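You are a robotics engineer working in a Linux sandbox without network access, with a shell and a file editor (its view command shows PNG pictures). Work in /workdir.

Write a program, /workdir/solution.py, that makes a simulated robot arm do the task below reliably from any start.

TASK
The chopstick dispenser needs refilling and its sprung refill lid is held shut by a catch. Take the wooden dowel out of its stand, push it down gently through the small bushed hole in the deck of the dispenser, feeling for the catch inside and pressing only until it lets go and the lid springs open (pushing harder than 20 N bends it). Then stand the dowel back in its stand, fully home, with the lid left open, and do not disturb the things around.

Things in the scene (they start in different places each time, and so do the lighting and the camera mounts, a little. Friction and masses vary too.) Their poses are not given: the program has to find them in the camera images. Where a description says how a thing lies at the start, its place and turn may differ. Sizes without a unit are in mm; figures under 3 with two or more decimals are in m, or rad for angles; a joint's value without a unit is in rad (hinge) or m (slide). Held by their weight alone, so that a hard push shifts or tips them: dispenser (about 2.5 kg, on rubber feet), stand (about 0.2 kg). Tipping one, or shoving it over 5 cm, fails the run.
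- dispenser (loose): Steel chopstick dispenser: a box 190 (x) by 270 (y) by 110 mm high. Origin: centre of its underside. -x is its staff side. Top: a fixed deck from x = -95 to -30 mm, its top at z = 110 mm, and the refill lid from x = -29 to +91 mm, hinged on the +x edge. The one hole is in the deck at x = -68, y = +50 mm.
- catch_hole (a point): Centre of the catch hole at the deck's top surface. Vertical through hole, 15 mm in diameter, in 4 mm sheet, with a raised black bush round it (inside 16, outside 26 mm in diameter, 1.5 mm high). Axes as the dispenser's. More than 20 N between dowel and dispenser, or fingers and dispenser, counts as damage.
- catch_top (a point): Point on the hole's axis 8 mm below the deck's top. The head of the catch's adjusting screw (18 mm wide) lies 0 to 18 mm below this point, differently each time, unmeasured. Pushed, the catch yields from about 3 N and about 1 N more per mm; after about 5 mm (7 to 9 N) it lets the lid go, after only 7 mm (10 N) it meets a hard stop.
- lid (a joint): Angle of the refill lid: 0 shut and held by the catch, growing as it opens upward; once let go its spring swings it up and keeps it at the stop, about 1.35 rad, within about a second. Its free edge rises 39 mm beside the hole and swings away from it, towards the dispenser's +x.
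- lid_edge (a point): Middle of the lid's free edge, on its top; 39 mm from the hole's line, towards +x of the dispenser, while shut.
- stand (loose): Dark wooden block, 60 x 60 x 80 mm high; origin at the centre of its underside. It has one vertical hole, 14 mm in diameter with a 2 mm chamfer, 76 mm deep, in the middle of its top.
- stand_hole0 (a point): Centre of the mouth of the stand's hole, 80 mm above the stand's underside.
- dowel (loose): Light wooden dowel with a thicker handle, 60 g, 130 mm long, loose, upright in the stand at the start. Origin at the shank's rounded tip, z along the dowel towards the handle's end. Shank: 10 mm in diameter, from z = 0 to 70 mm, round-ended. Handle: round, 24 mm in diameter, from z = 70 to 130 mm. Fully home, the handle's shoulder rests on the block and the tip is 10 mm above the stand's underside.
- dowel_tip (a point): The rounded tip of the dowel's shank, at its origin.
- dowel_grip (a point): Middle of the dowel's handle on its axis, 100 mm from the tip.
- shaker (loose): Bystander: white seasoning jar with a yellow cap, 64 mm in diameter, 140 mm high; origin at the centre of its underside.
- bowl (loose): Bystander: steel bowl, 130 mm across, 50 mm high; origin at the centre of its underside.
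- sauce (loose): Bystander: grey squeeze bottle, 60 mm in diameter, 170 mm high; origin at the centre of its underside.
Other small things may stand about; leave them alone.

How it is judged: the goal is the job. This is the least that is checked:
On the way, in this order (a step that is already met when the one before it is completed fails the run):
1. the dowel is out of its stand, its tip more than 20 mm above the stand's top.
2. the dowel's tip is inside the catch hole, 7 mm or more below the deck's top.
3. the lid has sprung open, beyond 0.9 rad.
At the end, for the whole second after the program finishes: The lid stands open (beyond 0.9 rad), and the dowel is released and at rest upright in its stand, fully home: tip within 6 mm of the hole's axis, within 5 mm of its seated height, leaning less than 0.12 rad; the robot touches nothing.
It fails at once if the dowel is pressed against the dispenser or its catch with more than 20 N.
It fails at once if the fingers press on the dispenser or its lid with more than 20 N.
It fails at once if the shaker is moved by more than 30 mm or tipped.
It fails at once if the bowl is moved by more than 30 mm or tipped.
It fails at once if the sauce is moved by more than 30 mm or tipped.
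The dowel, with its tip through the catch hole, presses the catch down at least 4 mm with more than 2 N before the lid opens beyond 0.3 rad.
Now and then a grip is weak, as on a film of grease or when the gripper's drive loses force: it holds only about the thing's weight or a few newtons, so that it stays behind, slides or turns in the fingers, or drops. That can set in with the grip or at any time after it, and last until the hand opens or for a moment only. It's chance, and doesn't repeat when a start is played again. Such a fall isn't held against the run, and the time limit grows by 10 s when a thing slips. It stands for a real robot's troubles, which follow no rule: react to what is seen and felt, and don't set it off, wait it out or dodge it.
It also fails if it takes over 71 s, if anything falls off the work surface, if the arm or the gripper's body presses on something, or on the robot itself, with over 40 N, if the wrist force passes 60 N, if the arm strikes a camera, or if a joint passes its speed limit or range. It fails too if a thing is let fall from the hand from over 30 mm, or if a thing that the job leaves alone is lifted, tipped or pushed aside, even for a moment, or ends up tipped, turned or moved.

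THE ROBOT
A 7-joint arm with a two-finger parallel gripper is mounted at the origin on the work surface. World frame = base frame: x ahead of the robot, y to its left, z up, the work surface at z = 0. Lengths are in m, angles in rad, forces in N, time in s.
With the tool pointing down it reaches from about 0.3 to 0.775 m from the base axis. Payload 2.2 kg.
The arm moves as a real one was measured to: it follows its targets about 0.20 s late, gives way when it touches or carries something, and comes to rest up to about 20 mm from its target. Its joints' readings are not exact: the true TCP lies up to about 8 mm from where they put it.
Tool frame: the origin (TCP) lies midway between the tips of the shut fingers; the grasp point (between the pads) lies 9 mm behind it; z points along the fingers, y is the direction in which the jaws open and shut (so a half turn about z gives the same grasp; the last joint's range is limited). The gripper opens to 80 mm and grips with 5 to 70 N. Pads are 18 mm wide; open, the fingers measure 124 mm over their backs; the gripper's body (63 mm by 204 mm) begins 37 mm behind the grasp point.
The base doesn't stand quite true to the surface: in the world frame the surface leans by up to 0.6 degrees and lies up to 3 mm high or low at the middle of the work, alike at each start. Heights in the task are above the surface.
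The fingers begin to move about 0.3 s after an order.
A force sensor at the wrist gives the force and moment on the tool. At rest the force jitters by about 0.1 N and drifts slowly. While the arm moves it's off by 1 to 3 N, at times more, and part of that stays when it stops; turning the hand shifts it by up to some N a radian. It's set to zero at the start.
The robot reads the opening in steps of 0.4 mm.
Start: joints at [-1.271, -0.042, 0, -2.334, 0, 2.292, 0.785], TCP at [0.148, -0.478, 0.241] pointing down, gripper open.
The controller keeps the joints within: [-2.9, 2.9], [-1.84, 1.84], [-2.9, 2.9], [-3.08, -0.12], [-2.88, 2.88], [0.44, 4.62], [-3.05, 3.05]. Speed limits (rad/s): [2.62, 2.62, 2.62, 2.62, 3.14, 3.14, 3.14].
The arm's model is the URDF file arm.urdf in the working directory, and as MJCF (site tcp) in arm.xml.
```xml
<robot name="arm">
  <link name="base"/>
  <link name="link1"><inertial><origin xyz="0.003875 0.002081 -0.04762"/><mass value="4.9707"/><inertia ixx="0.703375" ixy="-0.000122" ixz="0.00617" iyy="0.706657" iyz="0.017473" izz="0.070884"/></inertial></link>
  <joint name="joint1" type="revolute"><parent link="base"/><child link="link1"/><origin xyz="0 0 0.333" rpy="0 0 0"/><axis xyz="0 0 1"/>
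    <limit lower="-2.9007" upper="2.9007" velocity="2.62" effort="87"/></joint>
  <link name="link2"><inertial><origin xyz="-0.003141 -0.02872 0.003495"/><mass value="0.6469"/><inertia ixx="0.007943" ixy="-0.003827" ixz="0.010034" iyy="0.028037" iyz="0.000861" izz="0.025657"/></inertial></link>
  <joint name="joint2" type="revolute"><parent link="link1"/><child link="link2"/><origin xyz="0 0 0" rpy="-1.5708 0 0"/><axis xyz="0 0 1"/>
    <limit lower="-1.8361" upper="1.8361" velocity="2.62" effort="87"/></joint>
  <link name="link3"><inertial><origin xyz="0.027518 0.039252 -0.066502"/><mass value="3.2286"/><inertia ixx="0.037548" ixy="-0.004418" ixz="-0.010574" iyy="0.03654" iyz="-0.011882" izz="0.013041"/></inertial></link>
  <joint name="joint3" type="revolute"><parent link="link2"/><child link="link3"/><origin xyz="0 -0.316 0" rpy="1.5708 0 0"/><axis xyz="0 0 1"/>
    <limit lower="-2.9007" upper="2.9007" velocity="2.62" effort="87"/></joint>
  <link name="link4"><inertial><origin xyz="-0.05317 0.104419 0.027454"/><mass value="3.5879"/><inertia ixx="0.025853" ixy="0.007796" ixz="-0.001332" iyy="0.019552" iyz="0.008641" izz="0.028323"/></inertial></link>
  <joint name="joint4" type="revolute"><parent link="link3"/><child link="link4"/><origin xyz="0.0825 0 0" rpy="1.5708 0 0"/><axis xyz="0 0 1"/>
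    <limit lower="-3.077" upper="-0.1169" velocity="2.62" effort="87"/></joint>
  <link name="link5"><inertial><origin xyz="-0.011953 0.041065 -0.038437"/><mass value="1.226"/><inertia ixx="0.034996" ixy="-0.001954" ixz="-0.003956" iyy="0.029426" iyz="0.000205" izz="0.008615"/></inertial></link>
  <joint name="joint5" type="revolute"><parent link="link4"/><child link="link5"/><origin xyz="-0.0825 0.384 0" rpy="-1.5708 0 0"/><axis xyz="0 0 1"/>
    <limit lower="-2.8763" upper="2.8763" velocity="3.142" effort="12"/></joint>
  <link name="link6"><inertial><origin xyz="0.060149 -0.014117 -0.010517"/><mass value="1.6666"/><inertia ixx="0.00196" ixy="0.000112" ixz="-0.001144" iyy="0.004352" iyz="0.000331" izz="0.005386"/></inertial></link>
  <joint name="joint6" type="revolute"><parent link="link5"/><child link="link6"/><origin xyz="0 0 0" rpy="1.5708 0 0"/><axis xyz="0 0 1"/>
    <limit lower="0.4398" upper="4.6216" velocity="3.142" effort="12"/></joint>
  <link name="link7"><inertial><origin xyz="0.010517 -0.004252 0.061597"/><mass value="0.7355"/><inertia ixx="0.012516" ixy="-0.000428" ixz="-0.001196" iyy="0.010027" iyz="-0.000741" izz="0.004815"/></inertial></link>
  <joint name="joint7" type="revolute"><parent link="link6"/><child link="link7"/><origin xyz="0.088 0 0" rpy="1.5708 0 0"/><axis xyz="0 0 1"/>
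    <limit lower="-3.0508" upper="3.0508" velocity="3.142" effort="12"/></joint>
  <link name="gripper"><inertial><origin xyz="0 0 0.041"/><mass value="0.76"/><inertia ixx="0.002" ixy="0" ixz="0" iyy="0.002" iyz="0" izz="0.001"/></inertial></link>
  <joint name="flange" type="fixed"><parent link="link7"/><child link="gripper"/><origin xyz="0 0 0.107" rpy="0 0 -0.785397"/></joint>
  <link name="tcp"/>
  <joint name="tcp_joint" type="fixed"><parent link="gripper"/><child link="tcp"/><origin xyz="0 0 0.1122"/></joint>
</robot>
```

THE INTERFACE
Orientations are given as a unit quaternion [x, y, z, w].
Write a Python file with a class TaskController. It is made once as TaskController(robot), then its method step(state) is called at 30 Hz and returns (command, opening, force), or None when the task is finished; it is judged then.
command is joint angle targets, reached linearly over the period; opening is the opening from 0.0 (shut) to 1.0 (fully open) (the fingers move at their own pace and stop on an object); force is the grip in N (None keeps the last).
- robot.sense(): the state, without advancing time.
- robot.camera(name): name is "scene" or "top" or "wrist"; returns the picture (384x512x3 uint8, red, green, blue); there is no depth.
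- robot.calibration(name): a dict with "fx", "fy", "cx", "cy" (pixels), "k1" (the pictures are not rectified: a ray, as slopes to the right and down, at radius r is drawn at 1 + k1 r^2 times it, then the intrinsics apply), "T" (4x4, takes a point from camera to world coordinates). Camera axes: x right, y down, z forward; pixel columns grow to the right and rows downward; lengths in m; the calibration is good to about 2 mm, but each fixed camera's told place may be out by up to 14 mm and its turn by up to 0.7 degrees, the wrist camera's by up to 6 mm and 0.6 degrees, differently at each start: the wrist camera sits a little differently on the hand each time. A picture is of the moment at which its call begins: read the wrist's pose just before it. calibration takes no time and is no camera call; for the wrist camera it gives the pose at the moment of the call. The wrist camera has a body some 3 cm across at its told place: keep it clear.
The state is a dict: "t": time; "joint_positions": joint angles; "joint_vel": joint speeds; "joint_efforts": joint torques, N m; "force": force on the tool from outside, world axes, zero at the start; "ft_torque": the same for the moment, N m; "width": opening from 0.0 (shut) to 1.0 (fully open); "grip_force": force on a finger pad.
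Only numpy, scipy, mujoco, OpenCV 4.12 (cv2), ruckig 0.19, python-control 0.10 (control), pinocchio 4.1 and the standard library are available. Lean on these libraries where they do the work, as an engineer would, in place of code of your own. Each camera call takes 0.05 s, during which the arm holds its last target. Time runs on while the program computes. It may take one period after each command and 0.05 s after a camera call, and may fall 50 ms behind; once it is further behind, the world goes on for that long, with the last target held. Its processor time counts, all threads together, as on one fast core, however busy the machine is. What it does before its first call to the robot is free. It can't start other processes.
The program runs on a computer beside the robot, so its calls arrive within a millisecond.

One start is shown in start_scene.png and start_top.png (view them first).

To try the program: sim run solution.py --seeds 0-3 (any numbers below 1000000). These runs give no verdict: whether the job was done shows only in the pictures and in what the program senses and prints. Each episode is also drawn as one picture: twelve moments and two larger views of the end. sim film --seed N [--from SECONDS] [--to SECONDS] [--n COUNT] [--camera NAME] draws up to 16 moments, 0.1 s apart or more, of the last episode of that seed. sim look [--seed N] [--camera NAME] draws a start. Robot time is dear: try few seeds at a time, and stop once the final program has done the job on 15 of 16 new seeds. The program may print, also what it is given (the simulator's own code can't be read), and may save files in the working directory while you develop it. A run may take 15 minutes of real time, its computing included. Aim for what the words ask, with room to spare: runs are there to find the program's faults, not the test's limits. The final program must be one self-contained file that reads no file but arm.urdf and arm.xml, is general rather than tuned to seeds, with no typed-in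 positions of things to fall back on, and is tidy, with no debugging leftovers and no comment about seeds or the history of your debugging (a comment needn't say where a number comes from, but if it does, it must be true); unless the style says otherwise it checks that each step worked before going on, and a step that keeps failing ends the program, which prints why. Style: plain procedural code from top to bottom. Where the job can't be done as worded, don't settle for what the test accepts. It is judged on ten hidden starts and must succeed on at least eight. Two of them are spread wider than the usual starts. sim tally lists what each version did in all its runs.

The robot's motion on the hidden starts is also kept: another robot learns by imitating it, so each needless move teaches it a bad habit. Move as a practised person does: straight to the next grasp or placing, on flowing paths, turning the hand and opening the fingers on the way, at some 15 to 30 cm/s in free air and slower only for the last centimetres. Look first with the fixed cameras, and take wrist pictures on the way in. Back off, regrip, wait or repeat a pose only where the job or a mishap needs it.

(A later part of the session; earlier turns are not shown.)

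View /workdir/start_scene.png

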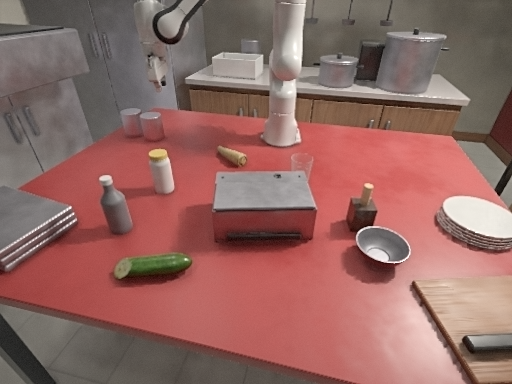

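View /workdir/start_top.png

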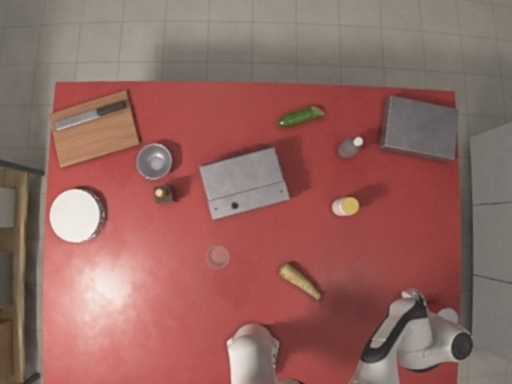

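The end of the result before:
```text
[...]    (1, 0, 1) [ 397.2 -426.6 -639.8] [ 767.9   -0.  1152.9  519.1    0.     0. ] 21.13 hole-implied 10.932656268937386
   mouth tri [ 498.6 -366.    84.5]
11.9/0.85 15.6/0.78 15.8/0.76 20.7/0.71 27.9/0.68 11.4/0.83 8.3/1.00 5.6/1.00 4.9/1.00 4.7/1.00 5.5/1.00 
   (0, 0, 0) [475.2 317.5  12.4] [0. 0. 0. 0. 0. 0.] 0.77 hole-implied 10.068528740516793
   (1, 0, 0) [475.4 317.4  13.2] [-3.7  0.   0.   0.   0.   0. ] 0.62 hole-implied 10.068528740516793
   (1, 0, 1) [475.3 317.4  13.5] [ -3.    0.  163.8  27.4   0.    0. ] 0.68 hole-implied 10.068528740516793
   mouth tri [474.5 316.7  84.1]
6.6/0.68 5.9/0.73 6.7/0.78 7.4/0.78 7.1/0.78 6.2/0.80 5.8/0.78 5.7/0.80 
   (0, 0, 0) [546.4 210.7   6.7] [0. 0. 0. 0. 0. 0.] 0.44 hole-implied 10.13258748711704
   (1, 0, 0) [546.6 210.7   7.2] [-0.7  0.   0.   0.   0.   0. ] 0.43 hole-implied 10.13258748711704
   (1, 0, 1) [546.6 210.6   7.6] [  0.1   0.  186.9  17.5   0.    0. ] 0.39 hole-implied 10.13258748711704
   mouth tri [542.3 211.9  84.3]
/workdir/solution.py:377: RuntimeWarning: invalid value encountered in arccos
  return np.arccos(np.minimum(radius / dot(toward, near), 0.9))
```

```bash
cd /workdir; python3 - <<'E'
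s=open('solution.py').read()
def rep(a,b,n=1):
    global s
    assert s.count(a)==n,(a,s.count(a)); s=s.replace(a,b)
rep("HANDLE_RADIUS = 0.0118","HANDLE_RADIUS = 0.01165  # as it looks: the handle is faceted")
rep("pivot, low, tilt_spread = SHANK_LENGTH, SHANK_LENGTH, [0.002, 0.002]","pivot, low, tilt_spread = GRIP_HEIGHT, SHANK_LENGTH, [0.02, 0.02]")
rep("[0.03, 0.03, 0.003]","[0.03, 0.03, 0.0015]")
rep('''    tip, axis = placed(x[None])
    return dowel_at(tip[0], axis[0], dowel.place) if quality > 0.55 else None
''','''    if dowel.place == "stand":
        x[3:] = 0
    tip, axis = placed(x[None])
    return dowel_at(tip[0], axis[0], dowel.place) if quality > 0.55 else None
''')
rep('''        seen = view and see_free_dowel(view, dowel, 0.006 if sightings else reach)
''','''        guess = dowel_at(np.r_[dowel.tip[:2], world.dowel.tip[2]], dowel.axis, dowel.place)
        seen = view and see_free_dowel(view, guess, 0.006 if sightings else reach)
''')
rep("to_go + 0.005, 0.09","to_go + 0.008, 0.09")
rep("if not hurried or to_go < 0.006:","if not hurried or to_go < 0.008:")
rep("if to_go < 0.007 and (force","if to_go < 0.009 and (force")
open('solution.py','w').write(s)
E
sim run dev/rec.py --seeds 100-105 | grep -v drawn; python3 dev/sum.py 6
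```

```text
seed 100: ran (16.79 s, 0.29 s of it while the program computed)
  peaks (forces smoothed over 0.04 s; joint_speed as a share of its limit): {'wrist_N': 8.22, 'joint_speed': 0.29}
  printed:
    Done: the lid is open and the dowel stands home.
    /workdir/data/run_1799215823862598282 pick_up@0.3 open_lid@5.7 put_back@10.5
seed 101: ran (20.76 s, 0.39 s of it while the program computed)
  peaks (forces smoothed over 0.04 s; joint_speed as a share of its limit): {'wrist_N': 8.18, 'joint_speed': 0.22}
  printed:
    3.9 s: the dowel slides in the fingers as it is lifted
    5.4 s: the dowel has slipped out of the fingers
    Done: the lid is open and the dowel stands home.
    /workdir/data/run_1799215819529531436 pick_up@0.3 open_lid@3.5 put_back@3.9 find_dowel@5.4 pick_up@6.8 open_lid@8.5 put_back@13.7
seed 102: ran (16.14 s, 0.41 s of it while the program computed)
  peaks (forces smoothed over 0.04 s; joint_speed as a share of its limit): {'wrist_N': 8.44, 'joint_speed': 0.23}
  printed:
    Done: the lid is open and the dowel stands home.
    /workdir/data/run_1799215807212885893 pick_up@0.3 open_lid@3.9 put_back@9.2
seed 103: ran (17.33 s, 0.42 s of it while the program computed)
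  peaks (forces smoothed over 0.04 s; joint_speed as a share of its limit): {'wrist_N': 8.33, 'joint_speed': 0.31}
  printed:
    Done: the lid is open and the dowel stands home.
    /workdir/data/run_1799215809557029576 pick_up@0.3 open_lid@5.2 put_back@10.5
seed 104: ran (17.73 s, 0.3 s of it while the program computed)
  peaks (forces smoothed over 0.04 s; joint_speed as a share of its limit): {'wrist_N': 8.42, 'joint_speed': 0.35}
  printed:
    Done: the lid is open and the dowel stands home.
    /workdir/data/run_1799215830547790114 pick_up@0.3 open_lid@5.9 put_back@11.1
seed 105: ran (16.56 s, 0.28 s of it while the program computed)
  peaks (forces smoothed over 0.04 s; joint_speed as a share of its limit): {'wrist_N': 7.98, 'joint_speed': 0.22}
  printed:
    Done: the lid is open and the dowel stands home.
    /workdir/data/run_1799215843531215741 pick_up@0.3 open_lid@3.9 put_back@9.6
6 run
85893 T14.7 h0[  0.2 104.6] | HOLE h[  1.    0.2 100.9  -4.3  -2.2] Fz8.7 rub0.1/1.4 deep19.5 ease[-0.  0.] | STAND h[ 1.8 -0.2 99.3 -3.8 -3.3] Fz1.2 rub0.0/0.5 deep63.9 ease[0.1 0. ] z 111.4 79.7
29576 T15.8 h0[  0.3 104.6] | HOLE h[  0.7  -0.3 101.7   1.2  -1.4] Fz8.9 rub0.1/0.6 deep24.7 ease[-0.3 -0.1] | STAND h[ 0.8 -0.4 99.1 -6.9  2.1] Fz1.4 rub0.1/0.3 deep66.5 ease[0. 0.] z 113.1 79.9
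31436 T19.3 h0[ -0.1 104.8] h0[  0.2 104.9] | HOLE h[  1.2   0.1 101.7   0.9   0.6] Fz9.4 rub0.1/1.3 deep18.4 ease[-0.1 -0. ] | STAND h[ -0.1  -0.2 102.1  -8.9  -1.2] Fz1.3 rub0.0/0.1 deep67.3 ease[0. 0.] z 112.6 80.7
98282 T15.4 h0[  0.2 104.5] | HOLE h[ 1.3  0.1 99.1 -2.8  1. ] Fz9.1 rub0.1/1.5 deep14.7 ease[-0.1  0. ] | STAND h[ 1.6  0.2 99.  -4.4  4.7] Fz1.4 rub0.1/0.7 deep63.7 ease[ 0.1 -0. ] z 111.4 79.3
90114 T16.4 h0[  0.3 104.7] | HOLE h[  0.8  -0.  101.6  -2.   -0.9] Fz9.4 rub0.1/1.6 deep22.5 ease[-0.1 -0.1] | STAND h[  0.9   0.1 101.5  -1.1  -0.7] Fz3.2 rub0.2/0.8 deep66.3 ease[0. 0.] z 112.6 79.5
15741 T15.2 h0[  0.3 104.6] | HOLE h[  0.9   0.1 100.5  -3.7   1.6] Fz9.3 rub0.1/1.2 deep27.5 ease[-0.1 -0. ] | STAND h[  0.   -0.  101.2  -9.3   0.9] Fz2.8 rub0.1/0.4 deep66.7 ease[-0.  0.] z 113.1 79.7
```

```bash
cd /workdir; python3 dev/show.py 31436; python3 dev/show.py 31436 3.5 7.0
```

View /workdir/pics/m0.png

View /workdir/pics/m1.png

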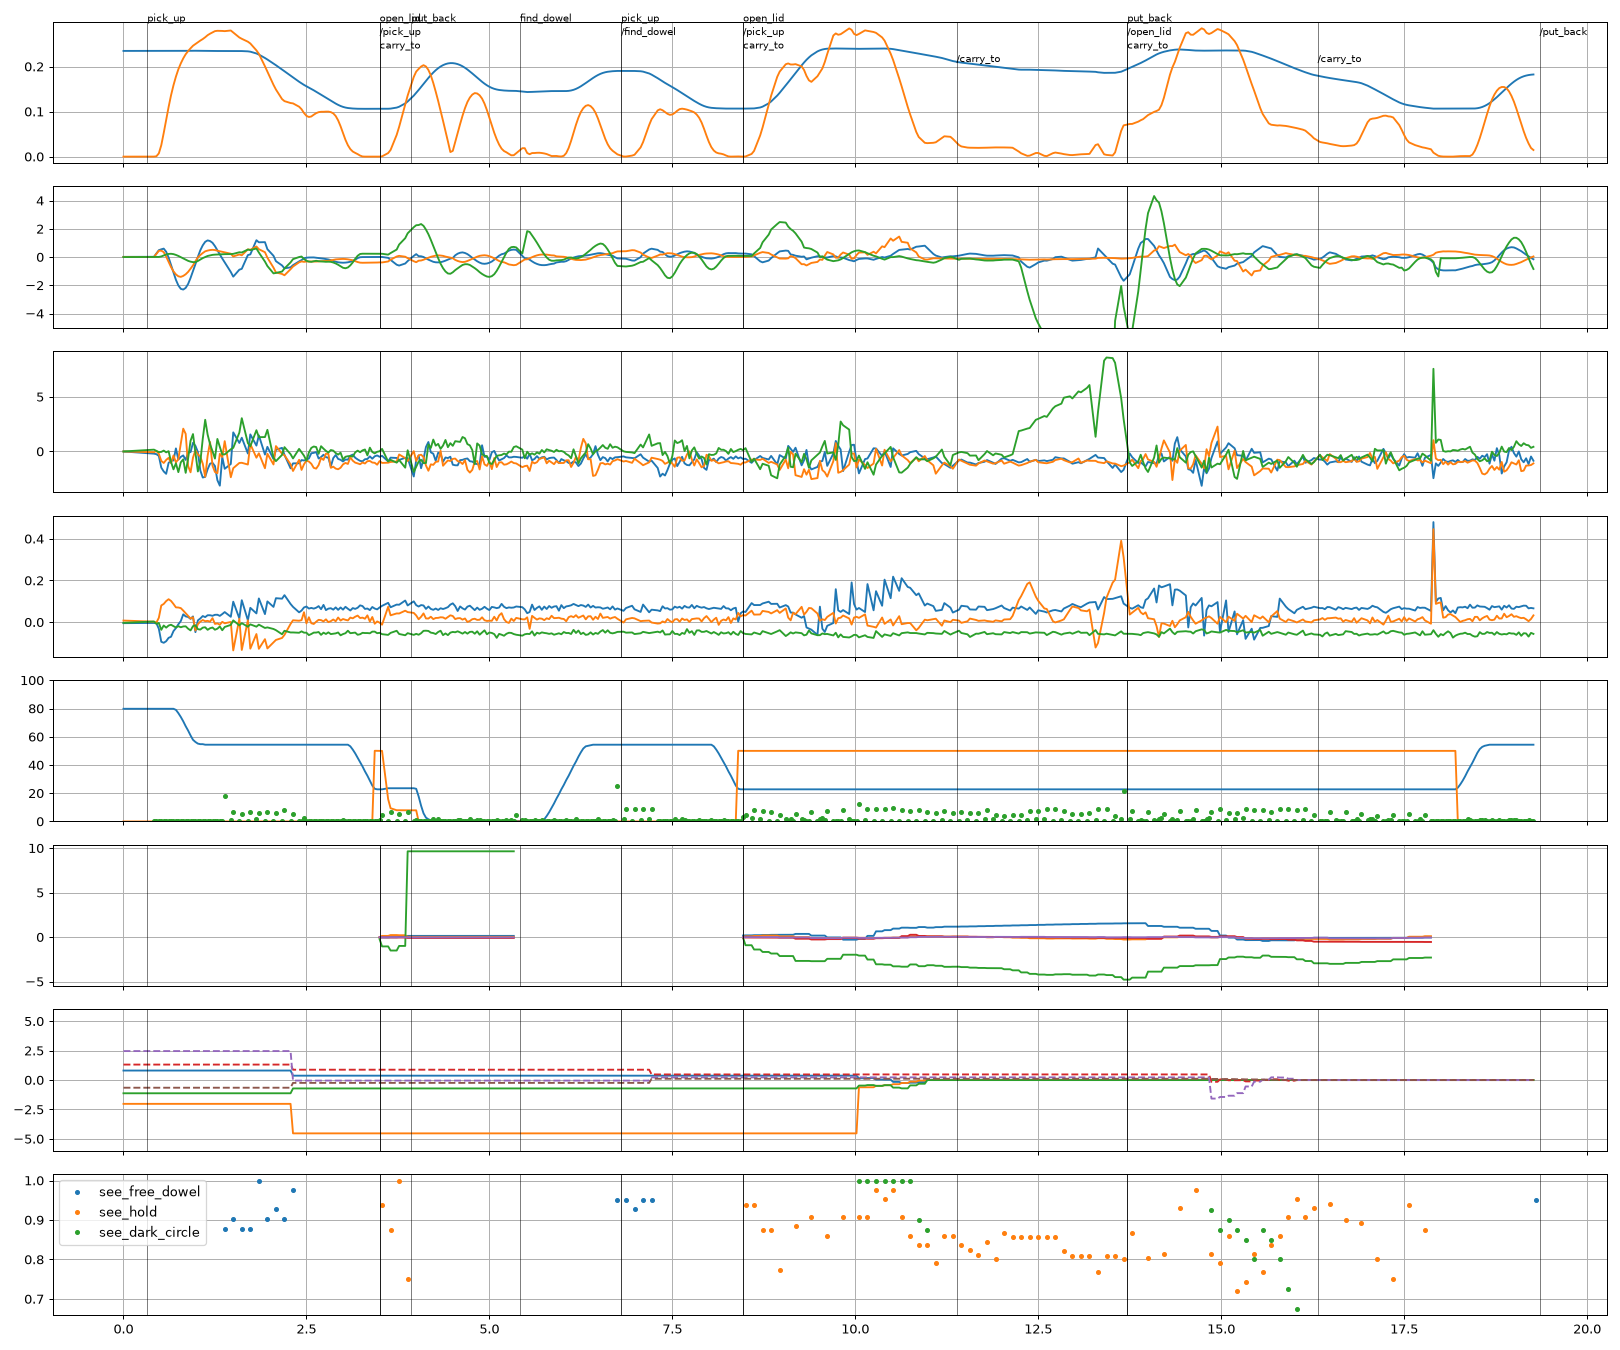

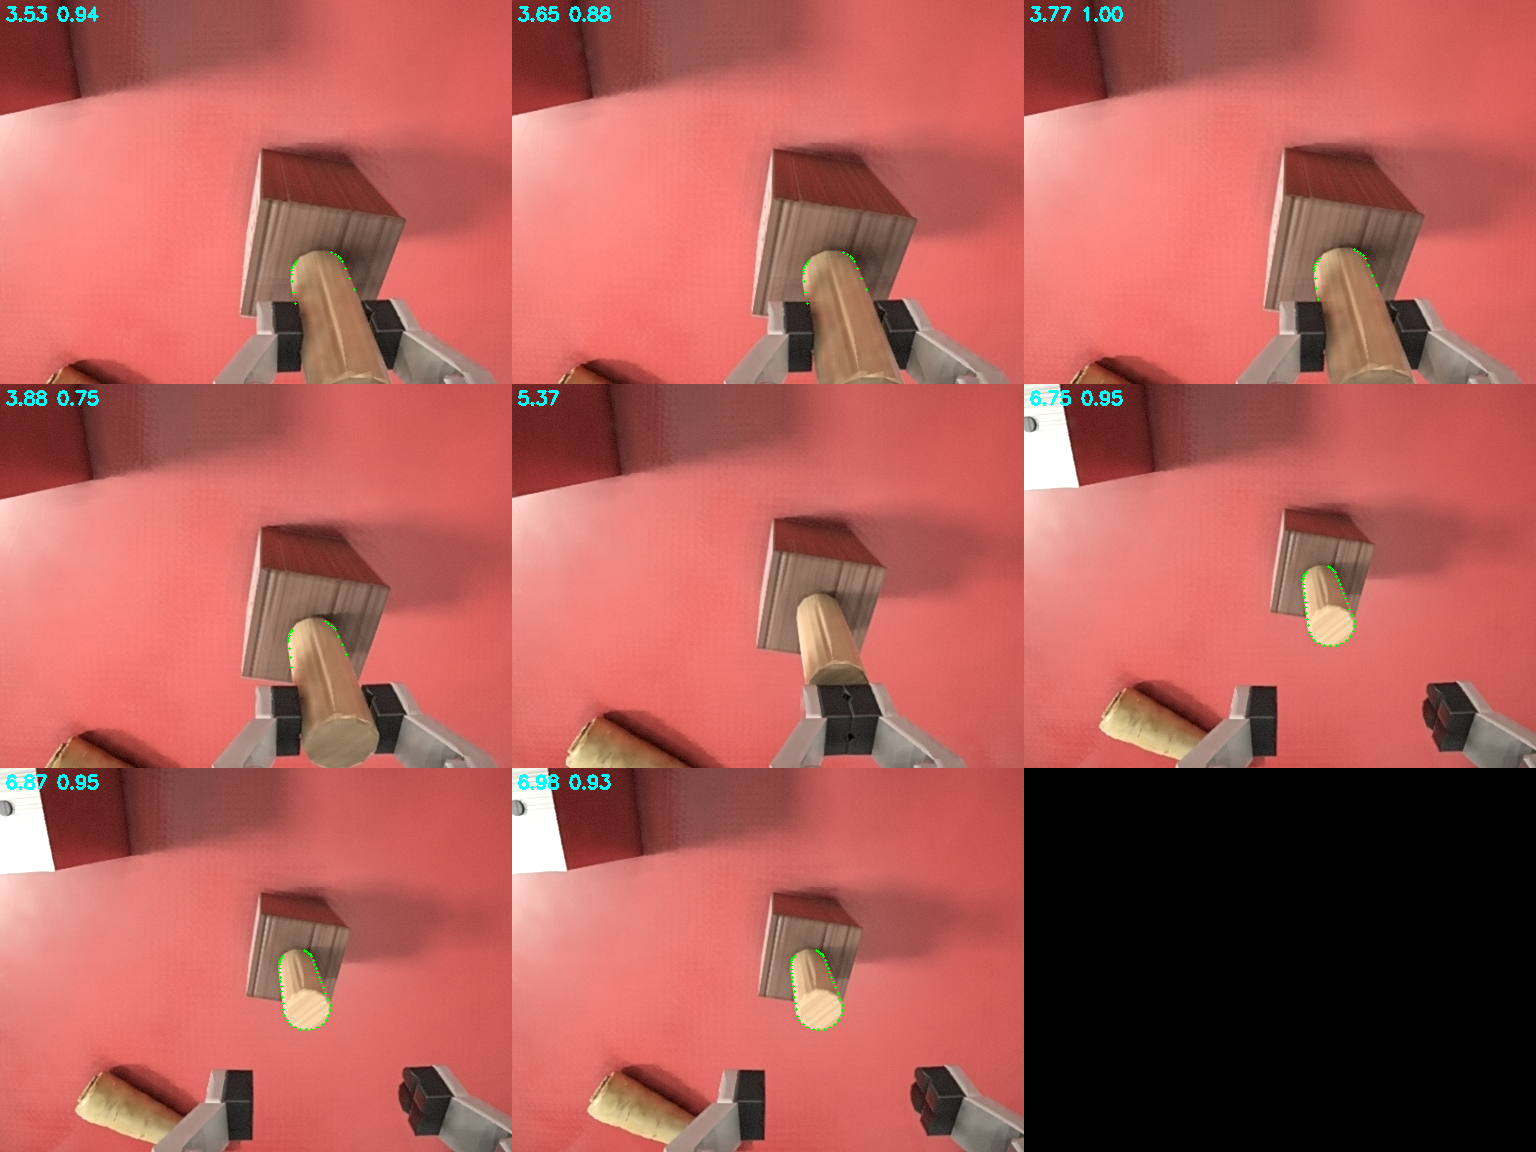

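```bash
cd /workdir; python3 - <<'E'
s=open('solution.py').read()
def rep(a,b,n=1):
    global s
    assert s.count(a)==n,(a,s.count(a)); s=s.replace(a,b)
def between(a,b,new):
    global s
    i=s.index(a);j=s.index(b,i);s=s[:i]+new+s[j:]
between("def brake(arm):","def stop_feeling",'''def braking_leg(leg, when):
    order = ruckig.InputParameter(len(leg.goal))
    order.control_interface, order.synchronization = ruckig.ControlInterface.Velocity, ruckig.Synchronization.No
    order.current_position, order.current_velocity, order.current_acceleration = along(leg, when)
    order.max_acceleration, order.max_jerk = [1.2] * len(leg.goal), [12.0] * len(leg.goal)
    path = ruckig.Trajectory(len(leg.goal))
    ruckig.Ruckig(len(leg.goal)).calculate(order, path)
    return SimpleNamespace(path=path, start=when, end=when + path.duration, goal=np.array(path.at_time(path.duration)[0]))


def brake(arm):
    arm.across, arm.height = braking_leg(arm.across, arm.clock), braking_leg(arm.height, arm.clock)


''')
rep('''def pick_up(arm, world):
    """Fly to the dowel, homing in with the wrist camera, and close on its handle."""
''','''def approach(arm, world):
    """Fly to just above the dowel's handle, homing in with the wrist camera."""
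''')
rep('''    world.dowel = dowel
    go_height(arm, goal[2], 0.05 if dowel.place == "lying" else 0.1)
    zero = np.mean(arm.wrenches, axis=0)
''','''    world.dowel = dowel


def pick_up(arm, world):
    """Close on the dowel's handle; if the open fingers are still round it, no approach is needed."""
    angles = arm.across.goal[2:]
    goal = grasp_position(world.dowel, angles)
    if (world.dowel.place == "stand" and np.abs(angles[1:]).max() < 0.05
            and level_distance(goal, arm.pose[:3, 3]) < 0.008 and arm.pose[2, 3] < goal[2] + 0.035):
        go_across(arm, goal[:2], angles)
    else:
        yield from approach(arm, world)
    dowel = world.dowel
    goal = grasp_position(dowel, arm.across.goal[2:])
    go_height(arm, goal[2], 0.05 if dowel.place == "lying" else 0.1)
    zero = np.mean(arm.wrenches, axis=0)
''')
rep("max(arm.height.end, deadline) + 2.0","deadline")
rep('''    while arm.state["grip_force"] < 3 and arm.state["width"] * FULL_WIDTH > 0.018:
''','''    deadline = arm.height.end + 2.0
    while arm.opening > 0 or (arm.state["grip_force"] < 3 and arm.state["width"] * FULL_WIDTH > 0.018):
''')
rep("    arm.first_hold = arm.likely_hold = arm.held\n","    arm.first_hold = arm.likely_hold = arm.held\n    arm.last_firm = arm.state[\"t\"]\n")
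rep('''    if view:
        tip = tip_of(arm)
''','''    if arm.state["grip_force"] > GRIP_FORCE / 2:
        arm.last_firm = arm.state["t"]
    if view:
        tip = tip_of(arm)
''')
rep('''def upright_angles(''','''def weak_for(arm):
    """How long the fingers have been gripping much less hard than ordered."""
    return arm.state["t"] - arm.last_firm


def upright_angles(''')
rep('''        if start is world.mouth and slide(arm) > 0.009 and tip_of(arm)[2] < start[2] - 0.01:
            world.wants_regrip = True
            raise Mishap("the dowel slides in the fingers as it is lifted")
''','''        if (start is world.mouth and rim is world.hole and tip_of(arm)[2] < start[2] - 0.02
                and (slide(arm) > 0.005 or weak_for(arm) > 0)):
            world.wants_regrip = True
            raise Mishap("the grip is too weak to lift the dowel")
''')
rep('''        if view:
            if rim is world.hole and (arm.held[2] > 0.124 or abs(arm.held[3]) > 0.25):
                world.wants_regrip = True
                raise Mishap("the dowel has shifted too far in the fingers to press with")
''','''        if rim is world.hole and (arm.held[2] > 0.124 or abs(arm.held[3]) > 0.25 or weak_for(arm) > 0.5):
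            world.wants_regrip = True
            raise Mishap("the dowel is held too poorly to press with")
        if view:
''')
between("def put_back(arm, world):","# ---------------------------------------------------------------- after a mishap",'''def height_off_seat(arm, world):
    return tip_of(arm)[2] + SHANK_LENGTH - world.mouth[2]


def sink_home(arm, world):
    """Lower the dowel, already over or in the stand's hole, until its shoulder is felt to land."""
    zero, line = np.mean(list(arm.wrenches)[-4:], axis=0), arm.across.goal[:2]
    deadline = arm.state["t"] + 6.0
    arm.feeling = True
    hurried = False
    while True:
        yield from carry_step(arm, world, 0.2)
        force, to_go = tip_force(arm, zero), height_off_seat(arm, world)
        if not hurried:
            ease_sideways(arm, line, force)
        if not hurried and 0.02 < to_go < SHANK_LENGTH - 0.003 and force[2] < 1.5:
            go_height(arm, arm.pose[2, 3] - to_go + 0.007, 0.1, end_speed=-0.016)
            hurried = True
        if to_go < 0.009 and (force[2] > SEAT_FORCE or to_go < -0.005 or slide(arm) < -0.012):
            break
        if (force[2] > 5 and arm.blocked > 0.004) or arm.state["t"] > deadline:
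            raise Mishap("the dowel does not go into the stand")
    stop_feeling(arm)


def put_back(arm, world):
    """Stand the dowel fully home and let go of it."""
    def look(view, sightings):
        return see_dark_circle(view, world.mouth, 0.008, 0.006, 0.0003)

    tip = tip_of(arm)
    if world.wants_regrip and rim_round(world, tip) is world.mouth and tip[2] < world.mouth[2] - 0.01:
        while height_off_seat(arm, world) > 0.004 and arm.state["t"] < arm.height.end + 0.1:
            yield from carry_step(arm, world, 0.11)
        if height_off_seat(arm, world) > 0.004:
            go_height(arm, planned_height(arm) - 0.001, 0.02, end_speed=-0.016)
            yield from sink_home(arm, world)
    else:
        options = [upright_angles(arm, world.box_yaw + turn) for turn in span(3.1, 0.1)]
        preferred = world.box_yaw if abs(arm.held[3]) < 0.25 else arm.across.goal[2]
        yaw = choose_pose(arm, world, world.mouth - SHANK_LENGTH * UP, held_dowel(arm.held)[0], options, preferred)[0]
        yield from carry_to(arm, world, world.mouth, yaw, look, 0.025)
        yield from sink_home(arm, world)
    world.dowel, arm.held = dowel_at(world.mouth - SHANK_LENGTH * UP, UP, "stand"), None
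    world.wants_regrip = False
    yield from open_fingers(arm)


def open_fingers(arm):
    arm.opening = APPROACH_OPENING
    deadline = arm.state["t"] + 2.0
    while arm.state["width"] * FULL_WIDTH < 0.03:
        yield from advance(arm)
        if arm.state["t"] > deadline:
            raise Failure("the fingers do not open")


def withdraw(arm, world):
    """Rise clear of the handle and check from there that the dowel stands home."""
    go_height(arm, world.mouth[2] + 0.100)
    yield from finish_move(arm)
    for _ in range(3):
        seen = see_free_dowel(take_view(arm, "wrist"), world.dowel, 0.008)
        if seen and np.linalg.norm(seen.tip - world.dowel.tip) < 0.005:
            return
        yield from advance(arm)
    raise Mishap("the dowel does not stand home")


''')
rep('''                    yield from open_lid(arm, world)
            return
''','''                    yield from open_lid(arm, world)
            yield from withdraw(arm, world)
            return
''')
rep('''    arm.opening = APPROACH_OPENING
    yield from wait(arm, 0.5)
''','''    yield from open_fingers(arm)
''')
rep('''        view = yield from carry_step(arm, world, 0.11)
        if arm.state["t"] > deadline:
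            raise Mishap("the lid has not''','''        view = yield from carry_step(arm, world, 0.11)
        if arm.state["t"] > deadline:
            raise Mishap("the lid has not''')
open('solution.py','w').write(s)
E
sed -i "s/'find_dowel','carry_to'/'find_dowel','carry_to','withdraw'/" dev/rec.py
echo '{"after":"/carry_to","delay":1.2,"dur":2.5,"opening":0.303,"force":5}' > dev/inject.txt; sim run dev/rec.py --seeds 102 | grep -v drawn;  python3 dev/show.py -1;python3 dev/show.py -1 7.5 13
```

View /workdir/pics/m0.png

View /workdir/pics/m1.png

```text
seed 102: ran (14.92 s, 1.35 s of it while the program computed)
  peaks (forces smoothed over 0.04 s; joint_speed as a share of its limit): {'wrist_N': 8.17, 'joint_speed': 0.23}
  printed:
    11.0 s: the dowel has slipped out of the fingers
    Stopped: the hand has no room at [0.6 0.2 0. ].
    /workdir/data/run_1799215935627127304 pick_up@0.3 open_lid@4.0 put_back@10.0 find_dowel@11.0 pick_up@13.6
1 run
```

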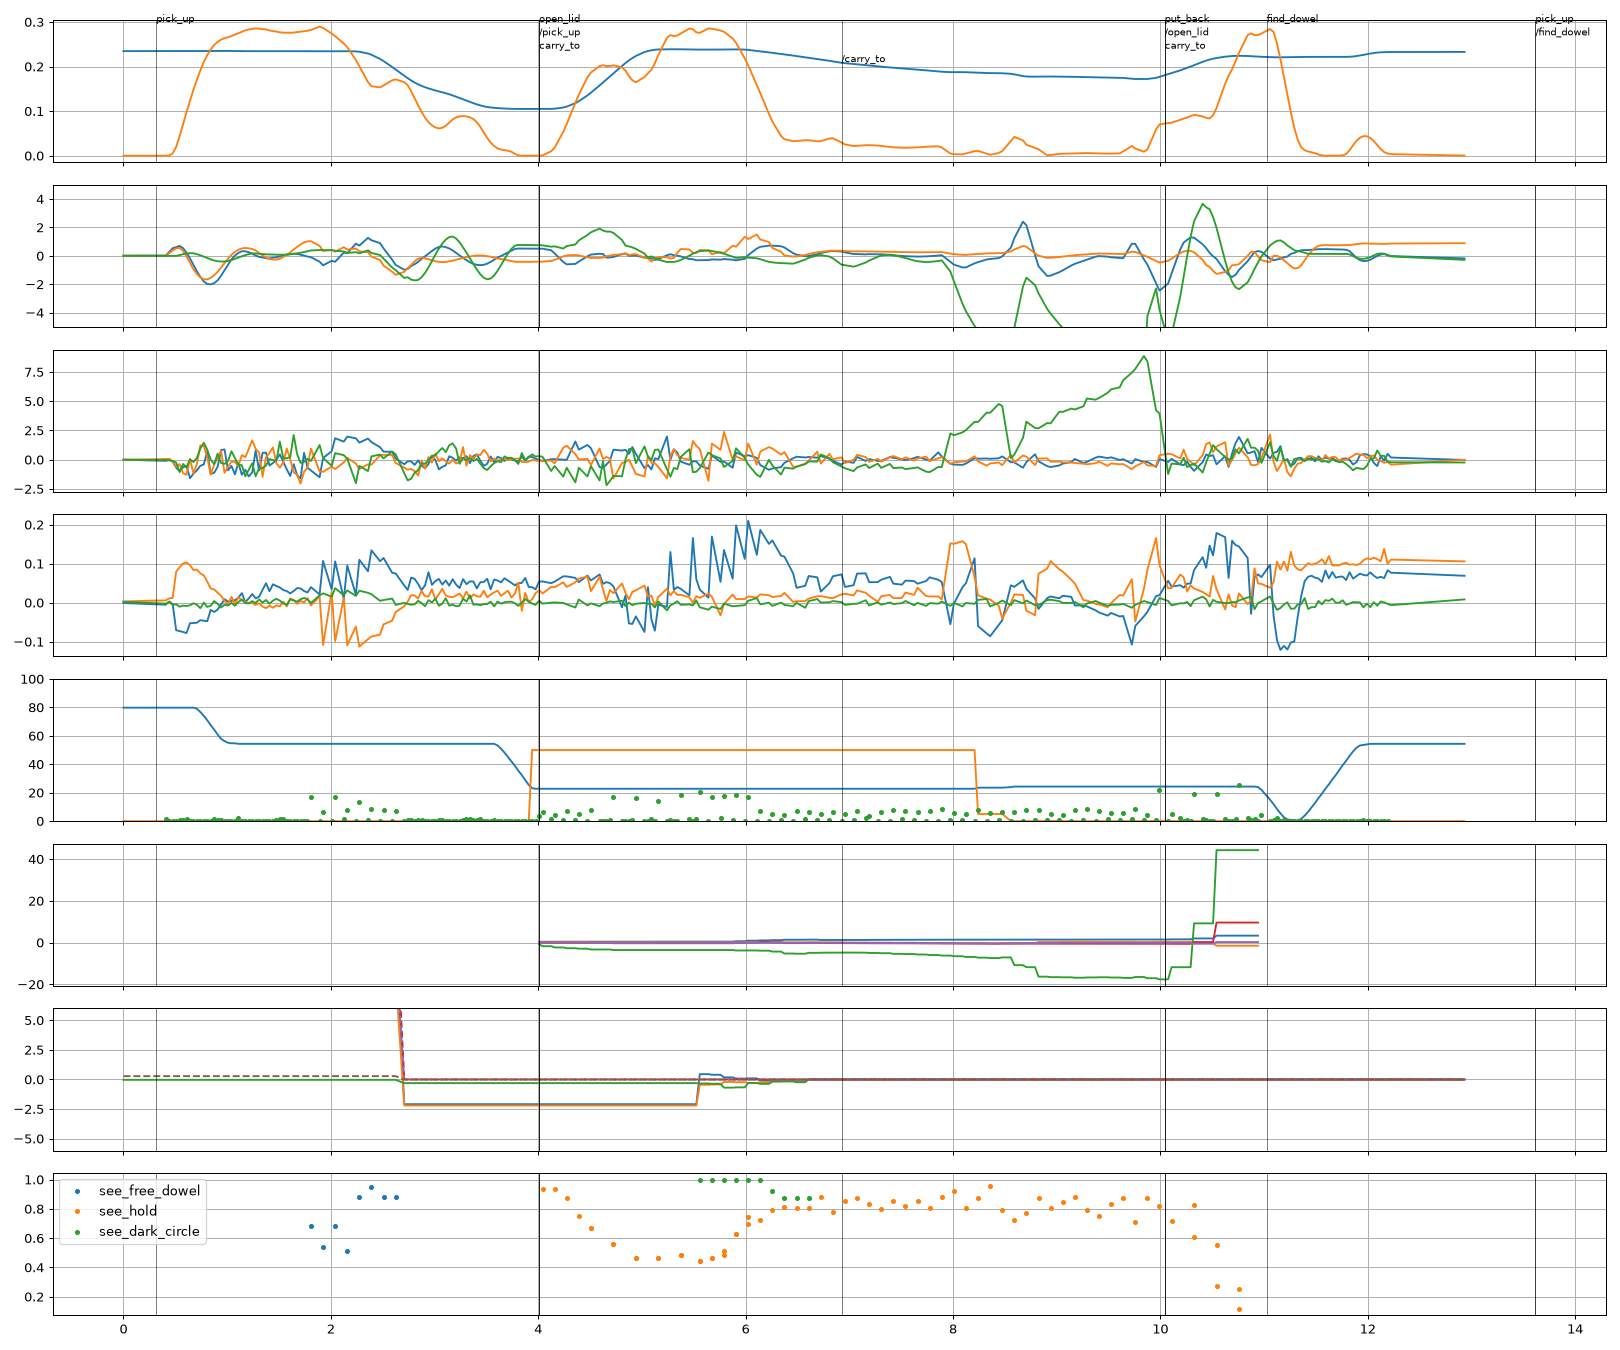

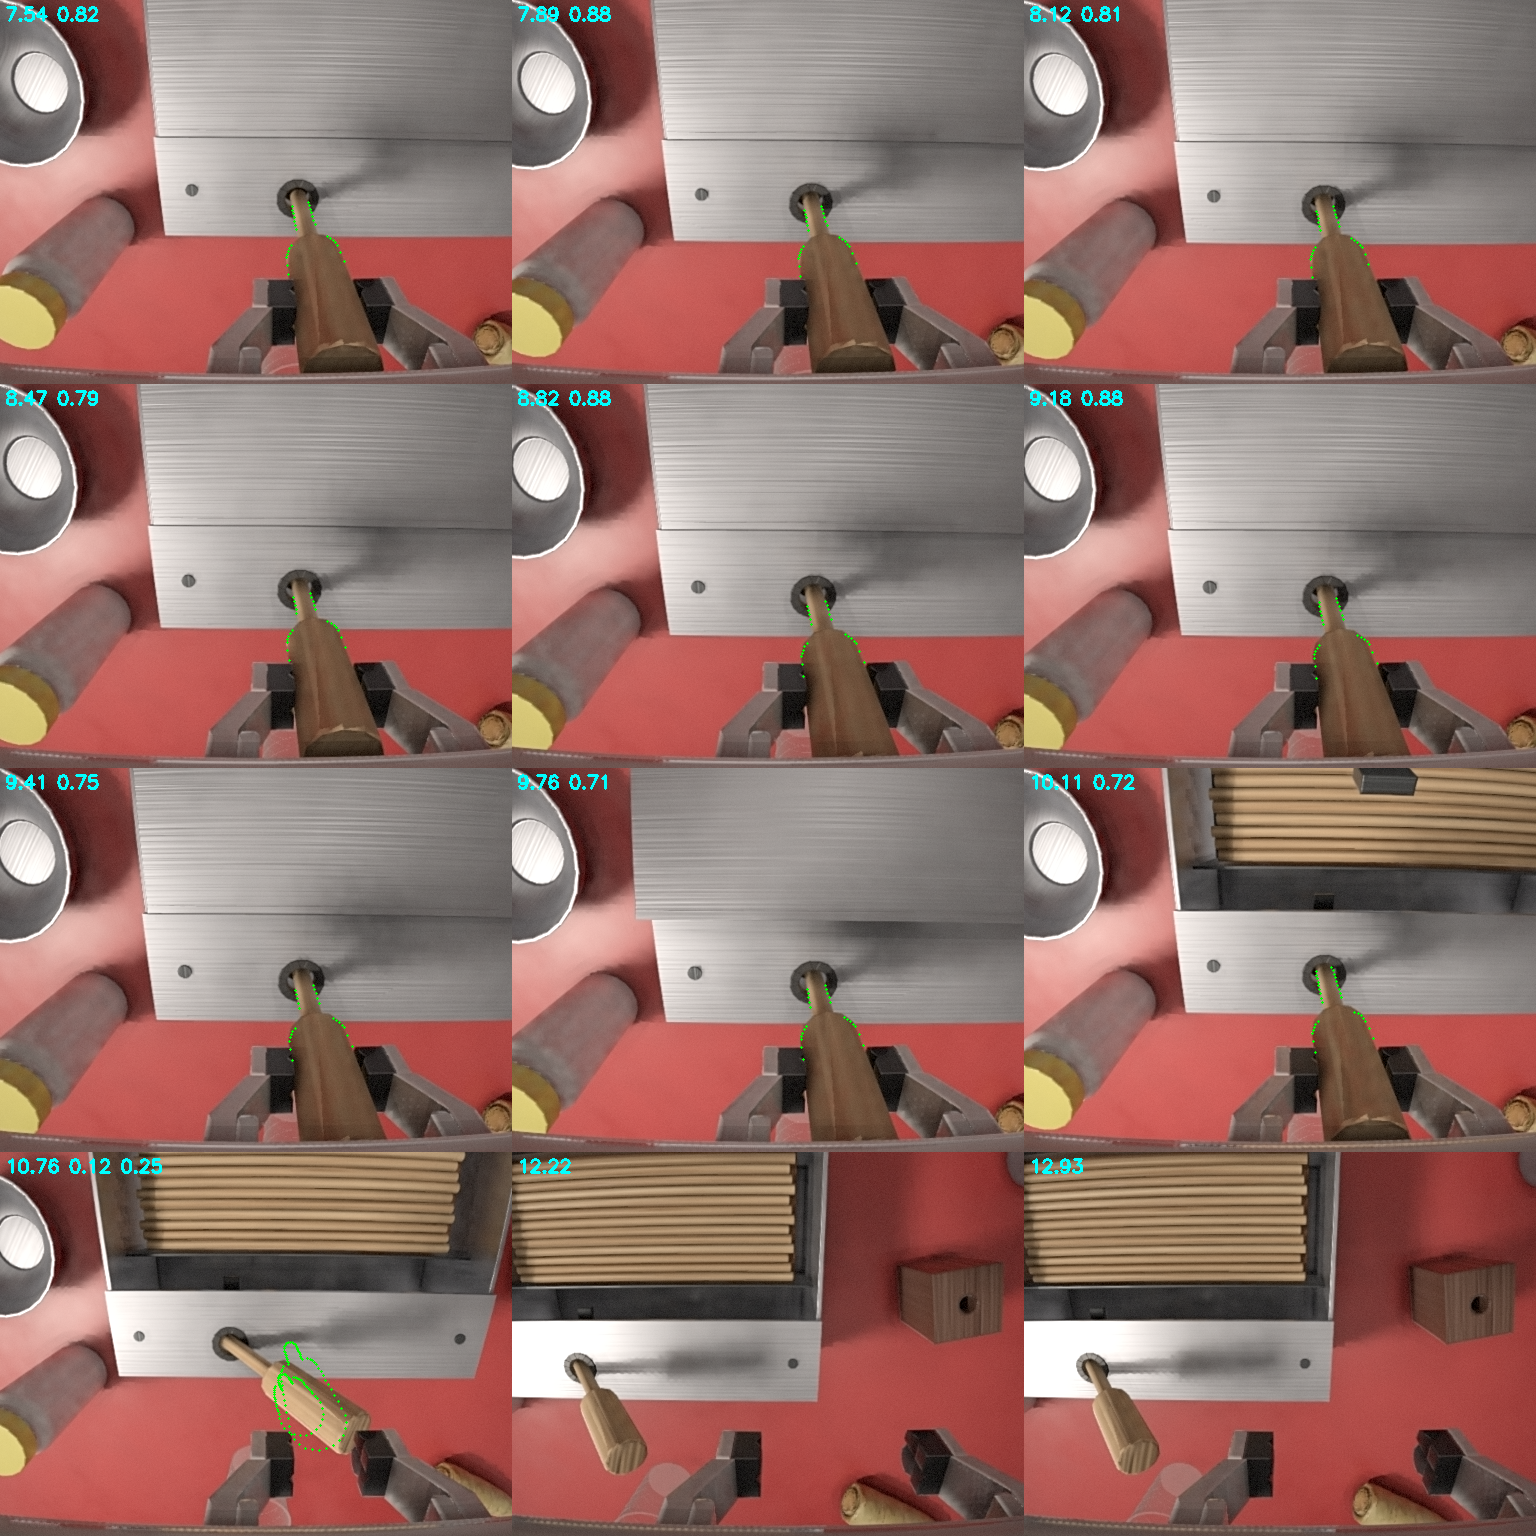

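```bash
cd /workdir; cat > dev/a13.py <<'E'
import sys;sys.path.insert(0,'dev');from a7 import *
V={'old':lambda r,g,b:2*(g-b)+.25*g,
'a':lambda r,g,b:300*(g-b)/(g+b+20)+.25*g+(g-b),
'b':lambda r,g,b:300*(g-b)/(g+b+20)+.25*g+(g-b)-60*np.clip((r-g)/(r+g+20)-.15,0,1),
'c':lambda r,g,b:400*(g-b)/(g+b+20)+.25*g+.5*(g-b)-150*np.clip((r-g)/(r+g+20)-.18,0,1),
'd':lambda r,g,b:400*(g-b)/(g+b+20)+.15*g+(g-b)-100*np.clip((r-g)/(r+g+20)-.18,0,1)}
for d in sorted(glob.glob('data/run_*'))[2:]:
    R,P=load(d);m=R['mount'];ev={}
    for t,n in R['ev']: ev.setdefault(n,t)
    L=R['log'];tt=np.array([l['t'] for l in L]);out=d[-5:]
    hv=[];sv=[]
    for i,n,x,q,px in R['fits']:
        t=P[i][1]['t'];l=L[min(np.searchsorted(tt,t),len(L)-1)]
        if n=='see_hold' and not np.isnan(l['held'][0]) and l['pose'][2,3]>.215 and (not hv or hv[-1]!=i) and l['grip_force']>40: hv.append(i)
        if n=='see_free_dowel' and t<ev['/pick_up']: sv.append(i)
    res={k:[] for k in V};sq={k:[] for k in V}
    for i in hv[:30]+sv[-5:]:
        v=mkview(P[i],m);c=cv2.split(cv2.GaussianBlur(P[i][3].astype(np.float32)+1,(0,0),.6))
        for k,f in V.items():
            Ly=f(*c)
            if i in hv:
                cal=v.cal;v.cal=dict(cal,T=m);pr=np.array([0,0,.103,0,0]);ol=lambda x:S.dowel_outline(*S.held_dowel(x),m[:3,3],0,.087)
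                x,q=S.fit_outline(v,Ly,ol,pr,pr,[.0015,.001,.005,.015,.008]);v.cal=cal;res[k].append([q,x[2]*1e3,S.held_dowel(x)[0][0]*1e3])
            else:
                ol=lambda x:S.dowel_outline(x,np.tile(S.UP,(len(x),1)),v.cal['T'][:3,3],.07,.13);st=R['world']['mouth']-[0,0,.07]
                sq[k].append(S.fit_outline(v,Ly,ol,st,st,[.03,.03,.003])[1])
    for k in V: a=np.array(res[k]);out+=' | %s q%.2f/%.2f L%.1f±%.1f S%.2f'%(k,a[:,0].mean(),a[:,0].min(),a[:,1].mean(),a[:,1].std(),np.mean(sq[k]))
    print(out)
E
python3 dev/a13.py
```

```text
39520 | old q0.79/0.49 L101.1±0.8 S0.90 | a q0.93/0.88 L100.8±1.1 S0.76 | b q0.93/0.88 L100.6±1.2 S0.78 | c q0.91/0.79 L100.6±1.3 S0.68 | d q0.91/0.77 L100.5±1.3 S0.62
23880 | old q0.82/0.60 L101.1±0.8 S0.97 | a q0.95/0.88 L101.3±0.7 S0.84 | b q0.95/0.86 L101.3±0.8 S0.86 | c q0.91/0.81 L101.2±0.9 S0.74 | d q0.92/0.81 L100.7±0.8 S0.69
66842 | old q0.95/0.88 L100.4±0.6 S1.00 | a q0.97/0.86 L100.0±0.6 S0.97 | b q0.97/0.86 L99.7±0.7 S0.99 | c q0.93/0.79 L99.5±0.9 S0.79 | d q0.90/0.65 L99.6±1.1 S0.71
64436 | old q0.75/0.49 L97.7±0.5 S0.61 | a q0.91/0.79 L98.6±0.5 S0.71 | b q0.88/0.67 L98.2±0.5 S0.69 | c q0.87/0.67 L98.2±0.5 S0.55 | d q0.92/0.77 L98.4±0.4 S0.44
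85893 | old q0.63/0.44 L101.5±0.6 S0.79 | a q0.96/0.91 L101.9±0.6 S0.66 | b q0.94/0.84 L101.9±0.6 S0.65 | c q0.94/0.88 L102.0±0.7 S0.60 | d q0.96/0.91 L101.6±0.7 S0.63
29576 | old q0.89/0.70 L100.8±1.3 S0.99 | a q0.89/0.70 L101.2±1.4 S0.99 | b q0.89/0.72 L101.1±1.5 S0.98 | c q0.89/0.72 L101.3±1.7 S0.89 | d q0.92/0.84 L101.7±1.8 S0.84
31436 | old q0.87/0.72 L102.1±0.6 S0.92 | a q0.95/0.84 L102.0±0.5 S0.92 | b q0.94/0.81 L102.0±0.7 S0.92 | c q0.90/0.74 L101.8±0.6 S0.85 | d q0.92/0.79 L101.7±0.6 S0.81
98282 | old q0.88/0.70 L99.0±0.4 S0.82 | a q0.96/0.79 L99.8±0.4 S0.78 | b q0.95/0.79 L99.5±0.4 S0.80 | c q0.96/0.81 L99.4±0.5 S0.63 | d q0.97/0.93 L99.7±0.3 S0.68
90114 | old q0.81/0.58 L101.2±0.3 S0.86 | a q0.93/0.81 L101.7±0.5 S0.82 | b q0.92/0.81 L101.2±0.4 S0.80 | c q0.91/0.74 L101.2±0.6 S0.82 | d q0.95/0.84 L101.7±0.6 S0.73
15741 | old q0.76/0.58 L101.1±0.6 S0.91 | a q0.95/0.91 L100.8±0.4 S0.78 | b q0.94/0.88 L101.0±0.5 S0.78 | c q0.92/0.84 L100.9±0.6 S0.73 | d q0.95/0.86 L100.5±0.4 S0.71
27304 | old q0.62/0.44 L100.8±0.9 S0.81 | a q0.94/0.84 L101.6±0.8 S0.67 | b q0.94/0.81 L101.5±0.9 S0.67 | c q0.94/0.86 L101.5±0.7 S0.61 | d q0.95/0.81 L101.3±0.8 S0.61
```

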